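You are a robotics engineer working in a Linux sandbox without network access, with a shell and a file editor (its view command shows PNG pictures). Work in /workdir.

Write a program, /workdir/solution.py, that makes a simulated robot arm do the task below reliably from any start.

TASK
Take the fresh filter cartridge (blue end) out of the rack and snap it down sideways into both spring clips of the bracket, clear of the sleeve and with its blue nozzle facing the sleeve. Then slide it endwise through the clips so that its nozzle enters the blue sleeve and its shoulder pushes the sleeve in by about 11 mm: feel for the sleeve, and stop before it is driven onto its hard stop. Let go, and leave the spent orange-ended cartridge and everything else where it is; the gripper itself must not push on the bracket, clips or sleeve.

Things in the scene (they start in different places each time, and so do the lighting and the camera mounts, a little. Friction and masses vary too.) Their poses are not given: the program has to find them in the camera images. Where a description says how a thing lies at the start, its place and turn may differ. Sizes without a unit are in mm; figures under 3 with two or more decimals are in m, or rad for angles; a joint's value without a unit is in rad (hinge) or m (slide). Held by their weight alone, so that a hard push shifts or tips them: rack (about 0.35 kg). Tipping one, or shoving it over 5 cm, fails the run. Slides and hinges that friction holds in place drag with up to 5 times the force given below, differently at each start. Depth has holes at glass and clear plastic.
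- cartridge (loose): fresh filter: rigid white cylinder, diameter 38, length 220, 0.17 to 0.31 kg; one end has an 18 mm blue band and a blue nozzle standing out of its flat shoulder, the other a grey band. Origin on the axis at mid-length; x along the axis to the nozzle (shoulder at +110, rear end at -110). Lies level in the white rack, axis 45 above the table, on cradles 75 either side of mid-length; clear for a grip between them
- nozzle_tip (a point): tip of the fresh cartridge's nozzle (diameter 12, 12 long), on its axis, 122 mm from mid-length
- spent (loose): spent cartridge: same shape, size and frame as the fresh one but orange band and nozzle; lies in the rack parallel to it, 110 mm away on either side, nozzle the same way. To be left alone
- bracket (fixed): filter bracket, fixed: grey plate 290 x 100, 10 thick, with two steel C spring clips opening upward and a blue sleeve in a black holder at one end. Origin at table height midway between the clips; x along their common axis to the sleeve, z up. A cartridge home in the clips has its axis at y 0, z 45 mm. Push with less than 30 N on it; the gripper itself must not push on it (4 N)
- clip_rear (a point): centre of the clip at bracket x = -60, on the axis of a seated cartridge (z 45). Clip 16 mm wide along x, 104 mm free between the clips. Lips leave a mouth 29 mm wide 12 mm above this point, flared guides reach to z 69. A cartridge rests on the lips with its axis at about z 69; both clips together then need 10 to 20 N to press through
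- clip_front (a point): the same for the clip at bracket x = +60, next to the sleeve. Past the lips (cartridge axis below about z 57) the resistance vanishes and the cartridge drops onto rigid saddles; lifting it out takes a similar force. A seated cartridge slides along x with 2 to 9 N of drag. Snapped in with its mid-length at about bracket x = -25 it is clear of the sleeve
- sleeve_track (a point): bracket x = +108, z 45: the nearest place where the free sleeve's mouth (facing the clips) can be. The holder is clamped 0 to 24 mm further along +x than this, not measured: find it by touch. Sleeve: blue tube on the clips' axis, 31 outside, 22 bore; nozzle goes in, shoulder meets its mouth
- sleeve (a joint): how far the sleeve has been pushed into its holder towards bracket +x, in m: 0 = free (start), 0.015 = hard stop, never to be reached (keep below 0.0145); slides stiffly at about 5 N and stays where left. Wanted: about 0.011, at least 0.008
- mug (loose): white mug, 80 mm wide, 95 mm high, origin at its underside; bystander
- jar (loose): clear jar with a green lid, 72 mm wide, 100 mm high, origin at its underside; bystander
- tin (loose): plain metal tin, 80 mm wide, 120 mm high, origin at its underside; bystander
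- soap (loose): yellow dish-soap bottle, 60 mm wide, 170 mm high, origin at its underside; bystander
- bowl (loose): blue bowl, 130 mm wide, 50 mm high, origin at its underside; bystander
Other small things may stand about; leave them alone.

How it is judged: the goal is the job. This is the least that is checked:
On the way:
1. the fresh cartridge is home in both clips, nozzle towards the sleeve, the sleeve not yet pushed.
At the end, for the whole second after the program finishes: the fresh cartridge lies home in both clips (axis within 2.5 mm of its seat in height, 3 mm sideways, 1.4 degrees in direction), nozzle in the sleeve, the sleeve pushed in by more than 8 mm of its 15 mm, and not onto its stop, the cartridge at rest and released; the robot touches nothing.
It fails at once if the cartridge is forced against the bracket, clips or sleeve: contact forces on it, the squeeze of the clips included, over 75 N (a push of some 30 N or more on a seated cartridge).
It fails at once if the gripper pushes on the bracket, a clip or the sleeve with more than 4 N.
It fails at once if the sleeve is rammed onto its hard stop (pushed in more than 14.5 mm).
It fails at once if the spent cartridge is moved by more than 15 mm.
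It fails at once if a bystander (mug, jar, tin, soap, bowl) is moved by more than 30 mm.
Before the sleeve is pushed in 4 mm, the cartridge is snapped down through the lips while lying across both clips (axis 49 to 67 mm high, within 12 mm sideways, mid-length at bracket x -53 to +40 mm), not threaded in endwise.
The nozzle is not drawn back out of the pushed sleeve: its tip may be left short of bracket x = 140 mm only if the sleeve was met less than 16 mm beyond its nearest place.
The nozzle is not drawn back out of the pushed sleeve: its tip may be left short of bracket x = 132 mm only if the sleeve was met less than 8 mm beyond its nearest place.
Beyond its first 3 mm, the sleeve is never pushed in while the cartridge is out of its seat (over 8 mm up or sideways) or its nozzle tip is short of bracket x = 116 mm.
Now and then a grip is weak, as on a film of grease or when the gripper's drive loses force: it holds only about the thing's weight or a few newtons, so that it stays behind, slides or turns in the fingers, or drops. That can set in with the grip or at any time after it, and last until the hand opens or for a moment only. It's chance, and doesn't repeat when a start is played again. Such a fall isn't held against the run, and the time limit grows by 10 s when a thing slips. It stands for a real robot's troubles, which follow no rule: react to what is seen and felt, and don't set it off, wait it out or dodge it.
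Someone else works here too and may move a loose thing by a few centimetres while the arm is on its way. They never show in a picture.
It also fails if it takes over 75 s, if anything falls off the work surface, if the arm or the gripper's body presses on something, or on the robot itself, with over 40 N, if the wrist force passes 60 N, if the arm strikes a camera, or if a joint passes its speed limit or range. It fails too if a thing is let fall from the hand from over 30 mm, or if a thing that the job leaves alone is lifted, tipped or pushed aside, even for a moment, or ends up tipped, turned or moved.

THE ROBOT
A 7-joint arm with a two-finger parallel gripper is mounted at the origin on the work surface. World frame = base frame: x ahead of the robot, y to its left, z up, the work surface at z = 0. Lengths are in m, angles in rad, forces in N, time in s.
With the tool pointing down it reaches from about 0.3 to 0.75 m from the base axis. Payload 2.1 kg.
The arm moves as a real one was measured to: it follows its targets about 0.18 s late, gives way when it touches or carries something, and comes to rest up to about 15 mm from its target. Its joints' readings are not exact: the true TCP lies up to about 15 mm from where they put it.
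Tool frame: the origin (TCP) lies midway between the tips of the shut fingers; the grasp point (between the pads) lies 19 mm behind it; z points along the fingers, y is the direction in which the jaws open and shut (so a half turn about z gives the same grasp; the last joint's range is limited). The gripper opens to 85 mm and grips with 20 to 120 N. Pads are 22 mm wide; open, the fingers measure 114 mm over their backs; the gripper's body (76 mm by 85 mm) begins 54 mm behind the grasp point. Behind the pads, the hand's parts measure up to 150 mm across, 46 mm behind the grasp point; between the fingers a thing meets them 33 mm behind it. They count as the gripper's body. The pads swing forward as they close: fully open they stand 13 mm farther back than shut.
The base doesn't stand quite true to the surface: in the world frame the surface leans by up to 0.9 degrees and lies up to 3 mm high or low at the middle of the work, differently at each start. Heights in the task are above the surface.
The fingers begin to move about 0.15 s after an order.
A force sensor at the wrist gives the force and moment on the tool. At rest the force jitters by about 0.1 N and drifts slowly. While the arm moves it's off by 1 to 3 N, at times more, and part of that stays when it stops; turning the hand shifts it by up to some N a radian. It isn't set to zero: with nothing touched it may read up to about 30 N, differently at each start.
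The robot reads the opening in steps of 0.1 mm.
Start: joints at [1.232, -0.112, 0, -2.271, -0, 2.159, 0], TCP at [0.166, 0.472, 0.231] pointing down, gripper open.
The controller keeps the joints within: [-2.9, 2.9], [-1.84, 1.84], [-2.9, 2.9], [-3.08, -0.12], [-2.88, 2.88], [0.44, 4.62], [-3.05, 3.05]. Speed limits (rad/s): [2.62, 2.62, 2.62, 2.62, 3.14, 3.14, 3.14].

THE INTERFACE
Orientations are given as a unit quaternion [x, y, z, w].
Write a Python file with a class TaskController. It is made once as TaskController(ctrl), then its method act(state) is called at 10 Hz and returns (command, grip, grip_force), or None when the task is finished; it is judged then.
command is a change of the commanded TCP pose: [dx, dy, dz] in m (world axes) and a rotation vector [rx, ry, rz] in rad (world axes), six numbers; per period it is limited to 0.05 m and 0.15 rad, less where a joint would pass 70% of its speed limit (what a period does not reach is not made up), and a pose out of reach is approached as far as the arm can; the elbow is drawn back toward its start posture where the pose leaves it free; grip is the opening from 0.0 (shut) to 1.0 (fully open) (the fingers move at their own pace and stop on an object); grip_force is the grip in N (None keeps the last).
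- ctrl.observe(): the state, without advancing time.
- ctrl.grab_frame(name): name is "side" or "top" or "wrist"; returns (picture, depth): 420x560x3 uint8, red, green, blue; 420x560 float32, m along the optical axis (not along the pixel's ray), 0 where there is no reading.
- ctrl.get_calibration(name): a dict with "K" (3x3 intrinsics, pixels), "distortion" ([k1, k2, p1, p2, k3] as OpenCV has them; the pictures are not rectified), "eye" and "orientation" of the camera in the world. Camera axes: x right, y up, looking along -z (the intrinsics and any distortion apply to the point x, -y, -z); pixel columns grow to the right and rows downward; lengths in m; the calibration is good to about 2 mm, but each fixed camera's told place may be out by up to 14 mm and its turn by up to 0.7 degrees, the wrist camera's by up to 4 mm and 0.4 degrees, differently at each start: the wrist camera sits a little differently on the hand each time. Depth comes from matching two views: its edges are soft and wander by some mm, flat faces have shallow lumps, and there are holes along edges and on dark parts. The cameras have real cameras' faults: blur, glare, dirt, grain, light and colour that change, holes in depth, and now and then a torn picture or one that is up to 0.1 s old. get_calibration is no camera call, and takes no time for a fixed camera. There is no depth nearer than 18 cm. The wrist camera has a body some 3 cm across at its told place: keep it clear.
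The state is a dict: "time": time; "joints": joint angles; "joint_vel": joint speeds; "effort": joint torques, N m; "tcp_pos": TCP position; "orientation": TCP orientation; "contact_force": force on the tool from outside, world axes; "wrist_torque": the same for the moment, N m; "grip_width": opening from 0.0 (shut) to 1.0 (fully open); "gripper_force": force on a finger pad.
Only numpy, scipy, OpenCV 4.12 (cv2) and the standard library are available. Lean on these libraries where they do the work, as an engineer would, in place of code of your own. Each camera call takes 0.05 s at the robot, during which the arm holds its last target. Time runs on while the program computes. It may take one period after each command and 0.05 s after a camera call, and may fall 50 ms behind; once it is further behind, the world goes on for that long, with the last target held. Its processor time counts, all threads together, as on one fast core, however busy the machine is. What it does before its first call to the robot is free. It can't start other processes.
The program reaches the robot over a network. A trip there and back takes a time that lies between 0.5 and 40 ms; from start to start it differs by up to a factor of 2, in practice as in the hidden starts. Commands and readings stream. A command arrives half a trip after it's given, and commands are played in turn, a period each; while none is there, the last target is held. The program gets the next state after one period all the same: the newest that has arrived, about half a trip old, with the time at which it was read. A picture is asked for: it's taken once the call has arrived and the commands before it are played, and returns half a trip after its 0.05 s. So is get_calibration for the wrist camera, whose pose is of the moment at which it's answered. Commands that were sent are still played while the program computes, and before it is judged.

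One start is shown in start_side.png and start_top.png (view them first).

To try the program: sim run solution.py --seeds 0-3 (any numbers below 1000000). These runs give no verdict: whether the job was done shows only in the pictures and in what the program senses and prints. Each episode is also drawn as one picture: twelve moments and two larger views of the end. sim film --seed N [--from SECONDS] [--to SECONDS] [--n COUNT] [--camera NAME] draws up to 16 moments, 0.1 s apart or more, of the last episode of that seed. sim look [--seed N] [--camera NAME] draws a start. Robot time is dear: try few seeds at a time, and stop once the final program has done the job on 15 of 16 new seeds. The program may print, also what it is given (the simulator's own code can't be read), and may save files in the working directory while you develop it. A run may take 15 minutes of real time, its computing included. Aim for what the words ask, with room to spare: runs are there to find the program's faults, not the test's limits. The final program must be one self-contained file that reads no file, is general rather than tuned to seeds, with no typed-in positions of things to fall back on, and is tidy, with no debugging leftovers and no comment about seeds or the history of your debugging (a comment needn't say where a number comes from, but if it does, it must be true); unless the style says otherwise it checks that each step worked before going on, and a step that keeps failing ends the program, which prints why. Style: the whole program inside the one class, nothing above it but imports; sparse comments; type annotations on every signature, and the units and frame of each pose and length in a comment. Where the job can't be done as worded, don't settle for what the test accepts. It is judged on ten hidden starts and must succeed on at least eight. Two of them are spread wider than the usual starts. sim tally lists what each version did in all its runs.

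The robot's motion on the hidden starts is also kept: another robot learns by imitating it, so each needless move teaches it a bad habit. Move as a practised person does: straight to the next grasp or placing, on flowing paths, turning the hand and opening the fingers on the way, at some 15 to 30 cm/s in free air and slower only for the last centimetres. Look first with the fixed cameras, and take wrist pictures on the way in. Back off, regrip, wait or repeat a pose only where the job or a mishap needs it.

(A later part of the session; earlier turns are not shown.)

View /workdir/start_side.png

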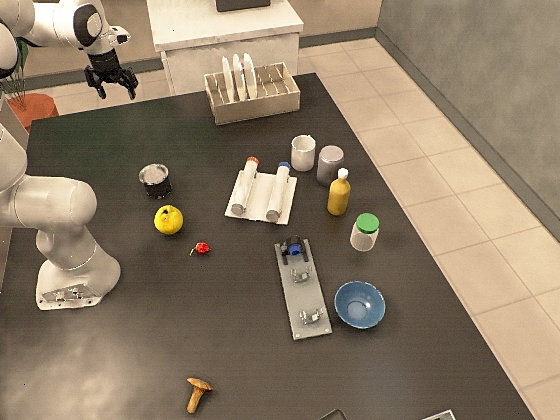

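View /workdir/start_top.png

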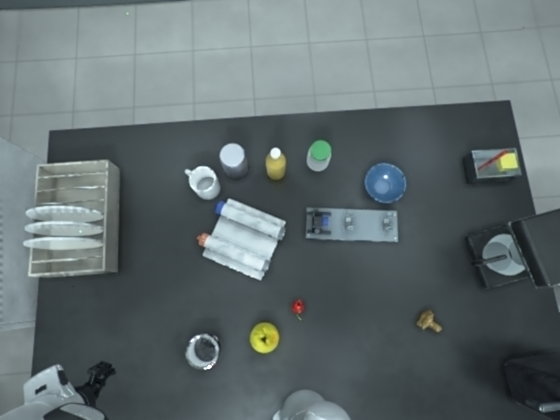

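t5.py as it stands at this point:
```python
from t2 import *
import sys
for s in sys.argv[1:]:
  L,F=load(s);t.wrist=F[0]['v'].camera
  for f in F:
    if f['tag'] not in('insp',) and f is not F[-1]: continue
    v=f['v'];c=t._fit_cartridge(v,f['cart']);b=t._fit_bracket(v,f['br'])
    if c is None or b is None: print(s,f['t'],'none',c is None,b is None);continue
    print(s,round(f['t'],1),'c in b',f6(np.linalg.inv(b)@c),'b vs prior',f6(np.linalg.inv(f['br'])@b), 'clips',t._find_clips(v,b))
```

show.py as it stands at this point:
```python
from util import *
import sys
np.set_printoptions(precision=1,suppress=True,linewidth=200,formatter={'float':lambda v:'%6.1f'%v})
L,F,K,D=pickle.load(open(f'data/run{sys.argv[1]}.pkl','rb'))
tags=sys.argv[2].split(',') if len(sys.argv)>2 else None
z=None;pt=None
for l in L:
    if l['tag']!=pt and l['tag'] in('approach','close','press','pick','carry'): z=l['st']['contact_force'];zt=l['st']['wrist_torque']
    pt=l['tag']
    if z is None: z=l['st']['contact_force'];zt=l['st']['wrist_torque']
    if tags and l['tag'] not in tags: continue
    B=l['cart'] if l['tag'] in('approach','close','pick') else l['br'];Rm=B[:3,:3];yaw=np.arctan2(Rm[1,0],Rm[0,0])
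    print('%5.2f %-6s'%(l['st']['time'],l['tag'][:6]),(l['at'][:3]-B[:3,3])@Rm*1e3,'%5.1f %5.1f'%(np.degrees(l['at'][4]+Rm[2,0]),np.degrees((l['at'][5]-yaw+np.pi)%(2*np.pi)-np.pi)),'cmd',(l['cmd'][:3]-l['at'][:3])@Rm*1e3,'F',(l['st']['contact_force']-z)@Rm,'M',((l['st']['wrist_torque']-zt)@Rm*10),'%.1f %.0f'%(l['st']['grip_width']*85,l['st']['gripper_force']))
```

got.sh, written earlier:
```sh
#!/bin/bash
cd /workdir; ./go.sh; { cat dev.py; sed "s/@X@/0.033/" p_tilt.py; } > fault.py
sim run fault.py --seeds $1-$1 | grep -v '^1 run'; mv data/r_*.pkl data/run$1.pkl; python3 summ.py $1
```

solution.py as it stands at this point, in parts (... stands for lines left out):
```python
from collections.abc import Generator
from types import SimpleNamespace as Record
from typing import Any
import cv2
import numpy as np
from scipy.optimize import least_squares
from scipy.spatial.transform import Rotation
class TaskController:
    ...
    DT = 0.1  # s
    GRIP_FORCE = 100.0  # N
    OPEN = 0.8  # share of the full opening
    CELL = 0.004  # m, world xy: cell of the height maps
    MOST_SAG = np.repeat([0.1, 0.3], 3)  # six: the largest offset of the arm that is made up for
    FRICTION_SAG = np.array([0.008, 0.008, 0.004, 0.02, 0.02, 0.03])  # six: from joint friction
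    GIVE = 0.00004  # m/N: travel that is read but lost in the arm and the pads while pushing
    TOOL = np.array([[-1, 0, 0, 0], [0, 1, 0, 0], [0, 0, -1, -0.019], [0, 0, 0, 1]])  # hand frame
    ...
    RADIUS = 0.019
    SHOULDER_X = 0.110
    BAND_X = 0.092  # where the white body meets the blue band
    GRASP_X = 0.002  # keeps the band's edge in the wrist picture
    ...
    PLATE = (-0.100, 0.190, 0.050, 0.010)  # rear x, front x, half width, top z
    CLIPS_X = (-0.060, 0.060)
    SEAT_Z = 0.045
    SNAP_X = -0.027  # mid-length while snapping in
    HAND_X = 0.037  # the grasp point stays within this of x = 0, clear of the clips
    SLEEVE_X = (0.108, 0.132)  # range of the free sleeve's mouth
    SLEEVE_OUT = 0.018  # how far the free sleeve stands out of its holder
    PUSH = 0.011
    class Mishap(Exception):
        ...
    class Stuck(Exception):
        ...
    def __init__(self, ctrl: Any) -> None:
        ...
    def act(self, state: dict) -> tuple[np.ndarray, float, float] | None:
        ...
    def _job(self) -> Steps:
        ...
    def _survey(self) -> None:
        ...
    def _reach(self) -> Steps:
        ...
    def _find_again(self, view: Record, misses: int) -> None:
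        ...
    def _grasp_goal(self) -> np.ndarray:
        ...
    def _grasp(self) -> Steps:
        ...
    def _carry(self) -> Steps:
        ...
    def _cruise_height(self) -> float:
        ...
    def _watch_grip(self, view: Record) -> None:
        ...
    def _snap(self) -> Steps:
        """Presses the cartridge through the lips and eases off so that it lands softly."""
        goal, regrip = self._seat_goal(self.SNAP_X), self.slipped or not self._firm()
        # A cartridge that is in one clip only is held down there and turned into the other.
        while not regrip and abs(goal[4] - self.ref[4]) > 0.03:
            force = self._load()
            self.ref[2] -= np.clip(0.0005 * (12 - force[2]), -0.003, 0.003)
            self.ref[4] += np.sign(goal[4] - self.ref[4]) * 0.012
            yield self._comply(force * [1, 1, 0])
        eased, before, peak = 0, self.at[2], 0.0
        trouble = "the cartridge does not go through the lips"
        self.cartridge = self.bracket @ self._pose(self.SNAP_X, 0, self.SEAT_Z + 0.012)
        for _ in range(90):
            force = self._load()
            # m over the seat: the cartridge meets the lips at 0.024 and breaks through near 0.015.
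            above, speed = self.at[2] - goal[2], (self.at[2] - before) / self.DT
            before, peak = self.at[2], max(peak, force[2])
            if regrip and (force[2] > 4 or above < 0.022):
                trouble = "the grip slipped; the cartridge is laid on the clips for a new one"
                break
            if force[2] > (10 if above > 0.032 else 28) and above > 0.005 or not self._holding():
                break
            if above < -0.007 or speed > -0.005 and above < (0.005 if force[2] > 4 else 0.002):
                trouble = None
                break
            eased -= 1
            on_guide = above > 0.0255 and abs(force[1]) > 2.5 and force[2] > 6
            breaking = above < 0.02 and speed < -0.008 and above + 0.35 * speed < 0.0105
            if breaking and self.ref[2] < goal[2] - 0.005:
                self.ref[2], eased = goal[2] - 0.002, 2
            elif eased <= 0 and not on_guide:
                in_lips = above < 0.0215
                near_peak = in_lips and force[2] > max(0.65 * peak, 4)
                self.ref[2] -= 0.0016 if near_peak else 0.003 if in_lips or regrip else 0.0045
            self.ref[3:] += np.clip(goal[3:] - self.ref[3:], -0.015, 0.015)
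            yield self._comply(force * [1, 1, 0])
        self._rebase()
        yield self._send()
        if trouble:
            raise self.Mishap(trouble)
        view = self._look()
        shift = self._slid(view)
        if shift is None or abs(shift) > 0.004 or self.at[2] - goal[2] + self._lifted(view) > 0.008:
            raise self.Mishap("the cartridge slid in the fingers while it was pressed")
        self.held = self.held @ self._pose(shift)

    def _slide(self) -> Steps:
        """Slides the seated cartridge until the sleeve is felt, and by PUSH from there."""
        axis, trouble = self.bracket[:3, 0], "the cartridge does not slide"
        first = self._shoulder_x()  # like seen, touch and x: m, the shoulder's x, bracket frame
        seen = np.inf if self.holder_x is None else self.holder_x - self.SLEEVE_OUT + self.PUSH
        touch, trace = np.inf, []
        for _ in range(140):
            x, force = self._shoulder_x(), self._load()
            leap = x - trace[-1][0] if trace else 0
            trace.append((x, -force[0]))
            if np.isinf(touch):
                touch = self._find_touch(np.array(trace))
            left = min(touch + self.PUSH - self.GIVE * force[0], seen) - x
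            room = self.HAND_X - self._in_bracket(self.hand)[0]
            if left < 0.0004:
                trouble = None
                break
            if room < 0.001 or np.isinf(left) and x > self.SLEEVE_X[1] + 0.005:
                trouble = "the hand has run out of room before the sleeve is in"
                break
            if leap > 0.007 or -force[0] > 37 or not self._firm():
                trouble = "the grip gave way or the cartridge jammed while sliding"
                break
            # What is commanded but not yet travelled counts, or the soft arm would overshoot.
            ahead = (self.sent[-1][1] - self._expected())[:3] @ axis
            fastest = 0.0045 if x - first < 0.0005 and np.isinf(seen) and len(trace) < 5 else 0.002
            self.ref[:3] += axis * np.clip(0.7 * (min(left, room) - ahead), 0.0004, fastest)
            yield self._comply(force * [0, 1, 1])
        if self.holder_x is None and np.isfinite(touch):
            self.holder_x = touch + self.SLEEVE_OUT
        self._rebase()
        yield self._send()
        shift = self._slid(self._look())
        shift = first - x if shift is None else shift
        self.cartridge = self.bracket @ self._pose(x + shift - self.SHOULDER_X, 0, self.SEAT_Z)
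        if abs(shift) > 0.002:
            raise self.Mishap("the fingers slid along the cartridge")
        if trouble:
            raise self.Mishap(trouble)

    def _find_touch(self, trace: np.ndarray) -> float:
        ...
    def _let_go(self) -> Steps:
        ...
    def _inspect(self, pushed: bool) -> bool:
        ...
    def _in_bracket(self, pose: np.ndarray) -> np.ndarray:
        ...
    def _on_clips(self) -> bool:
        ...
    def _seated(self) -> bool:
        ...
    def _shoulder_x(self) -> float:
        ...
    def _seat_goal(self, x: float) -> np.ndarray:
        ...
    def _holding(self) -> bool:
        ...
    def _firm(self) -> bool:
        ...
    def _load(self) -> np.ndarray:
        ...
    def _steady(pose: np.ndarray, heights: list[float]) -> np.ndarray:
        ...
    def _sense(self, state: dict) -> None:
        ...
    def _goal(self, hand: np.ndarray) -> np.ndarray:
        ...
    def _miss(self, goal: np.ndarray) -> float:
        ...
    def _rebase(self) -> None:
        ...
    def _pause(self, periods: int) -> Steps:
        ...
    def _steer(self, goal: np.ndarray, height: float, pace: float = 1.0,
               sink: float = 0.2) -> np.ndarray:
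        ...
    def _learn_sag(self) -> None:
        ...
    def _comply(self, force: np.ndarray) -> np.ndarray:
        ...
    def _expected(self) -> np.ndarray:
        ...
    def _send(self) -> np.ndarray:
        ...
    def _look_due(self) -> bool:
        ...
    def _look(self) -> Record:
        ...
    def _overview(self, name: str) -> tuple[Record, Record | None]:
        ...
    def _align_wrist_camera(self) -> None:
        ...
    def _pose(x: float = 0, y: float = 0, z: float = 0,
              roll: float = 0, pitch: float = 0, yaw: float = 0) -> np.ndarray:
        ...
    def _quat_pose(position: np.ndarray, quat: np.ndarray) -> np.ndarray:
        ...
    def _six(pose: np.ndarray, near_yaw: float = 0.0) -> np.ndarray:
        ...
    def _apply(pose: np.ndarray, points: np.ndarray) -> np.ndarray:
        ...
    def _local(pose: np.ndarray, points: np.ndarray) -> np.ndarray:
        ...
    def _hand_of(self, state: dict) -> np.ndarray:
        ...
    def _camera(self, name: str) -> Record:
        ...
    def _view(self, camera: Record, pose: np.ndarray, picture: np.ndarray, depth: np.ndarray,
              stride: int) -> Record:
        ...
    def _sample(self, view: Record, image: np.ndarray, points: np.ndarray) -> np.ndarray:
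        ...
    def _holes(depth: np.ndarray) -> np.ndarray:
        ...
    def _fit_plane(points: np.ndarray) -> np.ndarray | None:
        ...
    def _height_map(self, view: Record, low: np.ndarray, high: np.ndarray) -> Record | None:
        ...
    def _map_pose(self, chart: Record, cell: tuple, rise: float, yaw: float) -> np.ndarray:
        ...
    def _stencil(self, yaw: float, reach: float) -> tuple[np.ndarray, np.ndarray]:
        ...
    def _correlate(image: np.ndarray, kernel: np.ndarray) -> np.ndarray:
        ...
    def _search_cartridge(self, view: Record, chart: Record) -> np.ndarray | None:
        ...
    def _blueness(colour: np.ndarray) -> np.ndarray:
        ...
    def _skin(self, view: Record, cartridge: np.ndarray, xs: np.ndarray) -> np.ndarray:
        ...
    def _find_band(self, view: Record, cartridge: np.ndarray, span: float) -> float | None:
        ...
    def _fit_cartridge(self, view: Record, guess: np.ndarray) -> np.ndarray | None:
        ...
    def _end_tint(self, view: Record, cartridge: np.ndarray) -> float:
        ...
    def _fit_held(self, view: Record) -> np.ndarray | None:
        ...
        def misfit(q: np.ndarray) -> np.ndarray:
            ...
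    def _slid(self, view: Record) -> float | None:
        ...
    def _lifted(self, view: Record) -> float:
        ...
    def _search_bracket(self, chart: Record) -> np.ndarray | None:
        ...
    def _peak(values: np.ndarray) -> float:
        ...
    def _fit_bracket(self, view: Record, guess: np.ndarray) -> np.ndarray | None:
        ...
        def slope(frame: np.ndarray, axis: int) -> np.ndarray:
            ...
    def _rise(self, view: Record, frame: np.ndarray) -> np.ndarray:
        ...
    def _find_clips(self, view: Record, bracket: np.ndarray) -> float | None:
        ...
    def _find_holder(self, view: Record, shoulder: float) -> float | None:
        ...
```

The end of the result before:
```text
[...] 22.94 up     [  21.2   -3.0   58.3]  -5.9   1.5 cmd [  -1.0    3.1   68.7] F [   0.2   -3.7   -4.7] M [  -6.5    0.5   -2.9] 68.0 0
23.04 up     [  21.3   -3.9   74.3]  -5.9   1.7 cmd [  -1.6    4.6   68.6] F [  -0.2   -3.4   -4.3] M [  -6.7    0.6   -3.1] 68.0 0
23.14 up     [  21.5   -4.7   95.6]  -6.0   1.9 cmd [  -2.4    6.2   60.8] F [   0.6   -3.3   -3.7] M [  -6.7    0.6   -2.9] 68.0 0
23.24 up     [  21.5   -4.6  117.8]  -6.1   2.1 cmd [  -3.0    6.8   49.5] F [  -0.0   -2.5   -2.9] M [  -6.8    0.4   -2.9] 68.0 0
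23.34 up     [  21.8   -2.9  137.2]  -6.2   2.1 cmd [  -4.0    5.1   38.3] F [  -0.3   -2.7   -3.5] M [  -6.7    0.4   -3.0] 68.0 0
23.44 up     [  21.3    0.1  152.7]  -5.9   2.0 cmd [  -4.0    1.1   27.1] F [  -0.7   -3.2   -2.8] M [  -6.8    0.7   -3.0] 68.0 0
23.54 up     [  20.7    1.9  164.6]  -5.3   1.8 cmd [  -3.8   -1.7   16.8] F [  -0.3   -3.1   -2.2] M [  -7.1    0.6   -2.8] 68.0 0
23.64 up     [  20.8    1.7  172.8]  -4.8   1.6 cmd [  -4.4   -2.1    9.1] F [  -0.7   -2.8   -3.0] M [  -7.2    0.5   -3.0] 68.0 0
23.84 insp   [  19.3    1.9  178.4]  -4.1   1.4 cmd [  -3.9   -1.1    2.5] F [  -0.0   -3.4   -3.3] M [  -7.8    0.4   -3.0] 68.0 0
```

```bash
cd /workdir && cat > ed.py <<'E'
files={f:open(f).read() for f in('p_head.py','p_mot.py','p_geo.py')}
def rep(a,b,n=1):
    hit=[f for f in files if a in files[f]]
    assert len(hit)==1 and files[hit[0]].count(a)==n,(a,hit)
    files[hit[0]]=files[hit[0]].replace(a,b)
rep('''        # A cartridge that is in one clip only is held down there and turned into the other.
        while not regrip and abs(goal[4] - self.ref[4]) > 0.03:
            force = self._load()
            self.ref[2] -= np.clip(0.0005 * (12 - force[2]), -0.003, 0.003)
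            self.ref[4] += np.sign(goal[4] - self.ref[4]) * 0.012
            yield self._comply(force * [1, 1, 0])
''','''        if not regrip and abs(goal[4] - self.at[4]) > 0.1:
            yield from self._level(goal[4])
''')
rep('''    def _slide(self) -> Steps:
''','''    def _level(self, pitch: float) -> Steps:
        """Holds down a cartridge that is in one clip only and turns the hand to this pitch."""
        for _ in range(30):
            turn, force = pitch - self.at[4], self._load()
            if abs(turn) < 0.04:
                return
            self.ref[2] -= np.clip(0.0005 * (16 - force[2]), -0.003, 0.003)
            self.ref[4] += np.sign(turn) * 0.012
            yield self._comply(force * [1, 1, 0])
        self._rebase()
        raise self.Mishap("the cartridge does not go into the second clip")

    def _slide(self) -> Steps:
''')
for f in files: open(f,'w').write(files[f])
E
python3 ed.py; ./got.sh 203; OMP_NUM_THREADS=1 python3 t5.py 203; python3 show.py 203 press,slide | awk '$1>14'; awk 'length>100' solution.py
```

```text
seed 203: ran (24.84 s, 0.43 s of it while the program computed)
  peaks (forces smoothed over 0.04 s; joint_speed as a share of its limit): {'wrist_N': 15.77, 'joint_speed': 0.33}
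  printed:
    11.7 s: INJECT tilt
    Done: the sleeve is seen pushed in by 10.7 mm
seed 203 drawn, picture: /workdir/pics/film_63_203.png
203 j7max 2.13 approach@0.6 | close@5.4 y-1.5 z0.7 F7 | carry@6.0 | press@9.2 y0 -0.5 x-25..-17 z56.8 Fz11 | up@11.7 xmax-18.1 F9 | approach@13.3 | close@15.6 y0.3 z3.2 F9 | press@16.2 y0 2.6 x-26..-22 z47.6 Fz11 | slide@18.5 x10.2 drag5.5 F14.9 | up@21.9 xmax12.0 F4 | insp@23.5
203 13.3 c in b [-27.8  -0.2  53.1   0.1 -11.6  -0.1] b vs prior [ 1.2 -0.6  0.2 -0.   0.   0. ] clips -0.0008658553179763375
203 23.5 c in b [ 8.8 -0.2 44.6  0.  -0.   0.2] b vs prior [-0.9 -0.2  0.3 -0.  -0.  -0.1] clips -0.00027072301987321457
16.18 press  [ -25.7    2.6   55.8] -14.0   0.6 cmd [   4.2   -6.3   -6.7] F [   0.0    0.0    0.0] M [   0.0    0.0    0.0] 35.5 99
16.28 press  [ -25.7    2.5   55.8] -14.0   0.6 cmd [   3.6   -4.9   -9.7] F [   0.0    0.1   -0.0] M [  -0.0   -0.1    0.1] 35.5 99
16.38 press  [ -25.7    2.6   55.8] -14.0   0.6 cmd [   3.1   -3.8  -12.7] F [   0.4   -0.4   -0.2] M [  -1.3   -0.6   -0.1] 35.5 99
16.48 press  [ -25.6    2.7   55.8] -14.0   0.6 cmd [   2.7   -2.9  -15.7] F [   0.5   -0.8    0.3] M [  -2.4   -1.2   -0.2] 35.5 99
16.58 press  [ -25.6    2.8   55.7] -13.9   0.7 cmd [   1.9   -2.1  -18.6] F [  -0.4   -1.1    1.9] M [  -2.3   -0.4   -1.1] 35.5 99
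16.68 press  [ -25.7    2.9   55.6] -13.7   1.0 cmd [   0.9   -0.8  -20.9] F [  -1.2    0.5    6.5] M [   1.7   -1.9   -2.5] 35.5 100
16.78 press  [ -25.7    3.0   55.5] -13.4   1.1 cmd [  -0.3    0.4  -22.5] F [  -1.4   -0.0    8.1] M [   2.6   -3.5   -2.9] 35.5 100
16.88 press  [ -25.6    3.0   55.3] -13.0   1.2 cmd [  -1.3    1.2  -23.9] F [  -0.9   -1.1    8.2] M [  -0.3   -4.8   -3.4] 35.5 100
16.98 press  [ -25.4    3.1   55.0] -12.5   1.2 cmd [  -2.2    1.8  -25.2] F [  -0.4   -1.4    8.3] M [  -1.2   -7.0   -3.8] 35.5 100
17.08 press  [ -25.3    3.2   54.8] -11.9   1.2 cmd [  -2.8    2.2  -26.9] F [   0.4   -2.0    7.5] M [  -3.4   -9.2   -4.2] 35.5 100
17.18 press  [ -25.1    3.2   54.7] -11.4   1.2 cmd [  -3.0    2.4  -29.0] F [   1.2   -2.9    6.9] M [  -5.3  -10.6   -4.8] 35.5 100
17.28 press  [ -25.1    3.3   54.4] -10.9   1.2 cmd [  -3.2    2.3  -30.8] F [   1.2   -3.2    7.2] M [  -6.2  -11.7   -4.8] 35.5 100
17.38 press  [ -24.8    3.3   54.0] -10.3   1.3 cmd [  -3.7    2.5  -32.2] F [   1.0   -2.9    7.9] M [  -6.5  -11.5   -4.8] 35.5 100
17.48 press  [ -24.5    3.3   53.2]  -9.7   1.3 cmd [  -3.9    2.6  -32.9] F [   1.6   -2.8    8.4] M [  -6.5  -11.1   -4.7] 35.5 100
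17.58 press  [ -24.2    3.3   52.4]  -9.1   1.3 cmd [  -4.3    2.9  -33.1] F [   1.4   -2.4    9.6] M [  -6.3  -10.6   -5.1] 35.5 100
17.68 press  [ -23.8    3.3   51.5]  -8.4   1.3 cmd [  -4.3    2.9  -33.4] F [   2.5   -3.3    9.0] M [  -7.5  -10.7   -5.2] 35.5 100
17.78 press  [ -23.3    3.3   50.1]  -7.8   1.3 cmd [  -4.3    2.5  -33.6] F [   2.9   -4.2    8.0] M [  -9.0   -9.4   -5.3] 35.5 100
17.88 press  [ -22.5    3.3   48.2]  -7.0   1.4 cmd [  -4.5    2.6  -32.1] F [   3.0   -2.9   10.7] M [  -7.9   -3.6   -5.4] 35.5 101
17.98 press  [ -22.4    3.3   47.9]  -6.2   1.4 cmd [  -3.9    2.5  -32.7] F [   3.1   -3.4    9.7] M [  -8.4   -4.0   -5.5] 35.5 100
18.08 press  [ -22.2    3.3   47.6]  -5.5   1.3 cmd [  -3.6    2.6  -32.4] F [   2.8   -2.9   11.3] M [  -7.0   -3.3   -5.4] 35.5 101
18.18 press  [ -22.2    3.2   47.6]  -4.8   1.3 cmd [  -3.4    2.9  -32.5] F [   2.1   -2.6   11.3] M [  -7.0   -3.8   -5.3] 35.5 100
18.28 press  [ -22.2    3.2   47.6]  -4.2   1.2 cmd [   0.0    0.0    0.0] F [   1.6   -2.7   11.1] M [  -7.0   -4.3   -5.4] 35.5 100
18.48 slide  [ -22.0    2.9   48.0]  -3.4   1.1 cmd [   4.3    0.2    1.0] F [   2.7   -3.5   -1.2] M [  -9.0   -6.5   -5.4] 35.5 99
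18.57 slide  [ -22.0    2.8   48.1]  -3.4   1.1 cmd [   8.8    0.5    1.8] F [   2.7   -2.5   -2.3] M [  -7.0   -6.6   -4.7] 35.5 99
18.68 slide  [ -21.9    2.8   48.2]  -3.4   1.1 cmd [  13.2    0.4    2.4] F [   1.7   -3.4   -2.9] M [  -9.1   -3.6   -5.0] 35.5 99
18.77 slide  [ -21.8    2.8   48.2]  -3.4   1.1 cmd [  17.6    0.2    3.0] F [   0.1   -3.6   -3.1] M [  -9.7    0.4   -5.4] 35.5 99
18.88 slide  [ -21.7    2.8   48.2]  -3.5   1.1 cmd [  19.5   -0.0    3.3] F [  -1.6   -3.5   -3.8] M [  -9.3    4.7   -5.5] 35.5 99
18.98 slide  [ -21.6    2.8   48.3]  -3.5   1.1 cmd [  21.4   -0.1    3.3] F [  -3.0   -3.3   -4.4] M [  -8.8    8.7   -5.5] 35.5 100
19.07 slide  [ -21.1    2.9   48.4]  -3.5   1.2 cmd [  22.9   -1.0    2.0] F [  -2.0   -5.1   -7.5] M [ -13.4    6.0   -4.8] 35.5 100
19.18 slide  [ -19.7    2.9   48.4]  -3.6   1.2 cmd [  23.5   -1.7    0.9] F [  -2.2   -5.0   -7.3] M [ -12.7    6.3   -5.0] 35.5 100
19.27 slide  [ -17.7    2.9   48.4]  -3.7   1.2 cmd [  23.5   -2.1    0.2] F [  -2.2   -4.0   -6.3] M [ -11.2    7.0   -5.1] 35.5 100
19.38 slide  [ -15.9    2.8   48.4]  -3.7   1.2 cmd [  23.7   -2.4   -0.3] F [  -2.3   -4.0   -5.9] M [  -9.9    7.7   -5.1] 35.5 100
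19.48 slide  [ -14.1    2.8   48.4]  -3.8   1.2 cmd [  23.9   -2.6   -0.4] F [  -2.8   -3.8   -4.9] M [  -9.1    8.2   -5.1] 35.5 100
19.57 slide  [ -12.3    2.7   48.4]  -3.8   1.2 cmd [  24.1   -2.8   -0.6] F [  -3.1   -3.9   -5.0] M [  -8.7    8.4   -5.0] 35.5 100
19.68 slide  [ -10.4    2.7   48.4]  -3.8   1.1 cmd [  24.2   -2.8   -0.6] F [  -3.1   -3.1   -4.8] M [  -8.4    8.6   -5.0] 35.5 100
19.77 slide  [  -8.4    2.7   48.4]  -3.8   1.1 cmd [  24.2   -3.0   -0.6] F [  -2.8   -3.6   -4.4] M [  -8.2    8.8   -4.9] 35.5 100
19.88 slide  [  -6.3    2.6   48.5]  -3.8   1.1 cmd [  24.1   -2.9   -0.6] F [  -3.0   -3.2   -4.6] M [  -8.2    8.7   -4.7] 35.5 100
19.98 slide  [  -4.3    2.6   48.4]  -3.8   1.1 cmd [  24.0   -3.0   -0.5] F [  -3.2   -3.3   -4.4] M [  -8.2    8.8   -5.0] 35.5 100
20.07 slide  [  -2.1    2.6   48.5]  -3.8   1.1 cmd [  23.9   -3.0   -0.6] F [  -3.1   -3.1   -4.5] M [  -8.1    8.8   -4.9] 35.5 100
20.18 slide  [  -1.1    2.6   48.5]  -3.8   1.1 cmd [  24.9   -3.1   -0.3] F [  -6.6   -3.4   -3.8] M [  -9.9   17.1   -4.5] 35.5 100
20.27 slide  [  -1.1    2.6   48.5]  -3.7   1.1 cmd [  26.9   -3.2    0.1] F [  -6.9   -3.3   -3.8] M [  -9.9   18.5   -4.4] 35.5 100
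20.38 slide  [  -1.1    2.6   48.5]  -3.6   1.1 cmd [  28.9   -3.1    0.4] F [  -6.9   -2.9   -3.8] M [  -8.8   18.6   -4.2] 35.5 100
20.48 slide  [  -1.1    2.5   48.4]  -3.6   1.0 cmd [  30.9   -2.8    0.8] F [  -7.2   -2.6   -3.7] M [  -7.8   19.4   -3.9] 35.5 100
20.57 slide  [  -1.0    2.5   48.5]  -3.4   1.0 cmd [  32.8   -2.5    1.1] F [  -8.3   -2.4   -3.8] M [  -7.6   21.5   -3.7] 35.5 100
20.68 slide  [  -0.9    2.5   48.5]  -3.3   1.0 cmd [  34.7   -2.3    1.3] F [  -9.1   -2.5   -3.9] M [  -7.8   23.4   -3.6] 35.5 100
20.77 slide  [  -0.9    2.5   48.5]  -3.2   1.0 cmd [  36.7   -2.1    1.6] F [ -10.0   -2.9   -3.9] M [  -7.9   25.4   -3.5] 35.5 100
20.88 slide  [  -0.8    2.5   48.5]  -3.1   1.0 cmd [  38.6   -2.0    1.9] F [ -11.1   -2.7   -3.7] M [  -7.9   27.3   -3.5] 35.5 100
20.98 slide  [  -0.8    2.4   48.6]  -3.0   0.9 cmd [  40.5   -1.7    2.2] F [ -11.6   -2.6   -3.8] M [  -7.9   28.9   -3.3] 35.5 100
21.07 slide  [  -0.4    2.4   48.5]  -2.9   0.9 cmd [  42.2   -1.7    2.5] F [ -11.9   -3.0   -3.8] M [  -7.9   29.1   -3.2] 35.5 100
21.18 slide  [   0.7    2.4   48.5]  -2.8   0.9 cmd [  43.1   -1.6    2.7] F [ -12.2   -2.9   -4.3] M [  -8.2   28.8   -3.1] 35.5 100
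21.27 slide  [   2.5    2.4   48.5]  -2.8   0.9 cmd [  43.3   -1.5    2.7] F [ -12.1   -2.8   -4.5] M [  -8.6   28.7   -3.1] 35.5 100
21.38 slide  [   4.5    2.4   48.6]  -2.8   0.9 cmd [  42.9   -1.4    2.7] F [ -11.9   -3.1   -4.3] M [  -8.8   28.6   -3.3] 35.5 100
21.48 slide  [   6.5    2.4   48.6]  -2.8   0.9 cmd [  41.3   -1.4    2.8] F [ -11.5   -3.1   -4.5] M [  -8.9   28.8   -3.3] 35.5 100
21.57 slide  [   8.6    2.4   48.6]  -2.8   0.9 cmd [  39.6   -1.4    2.8] F [ -11.8   -3.3   -4.4] M [  -9.0   28.7   -3.3] 35.5 100
21.68 slide  [  10.2    2.3   48.6]  -2.8   0.9 cmd [   0.0    0.0    0.0] F [ -11.9   -3.0   -4.2] M [  -8.9   28.3   -3.3] 35.5 100
```

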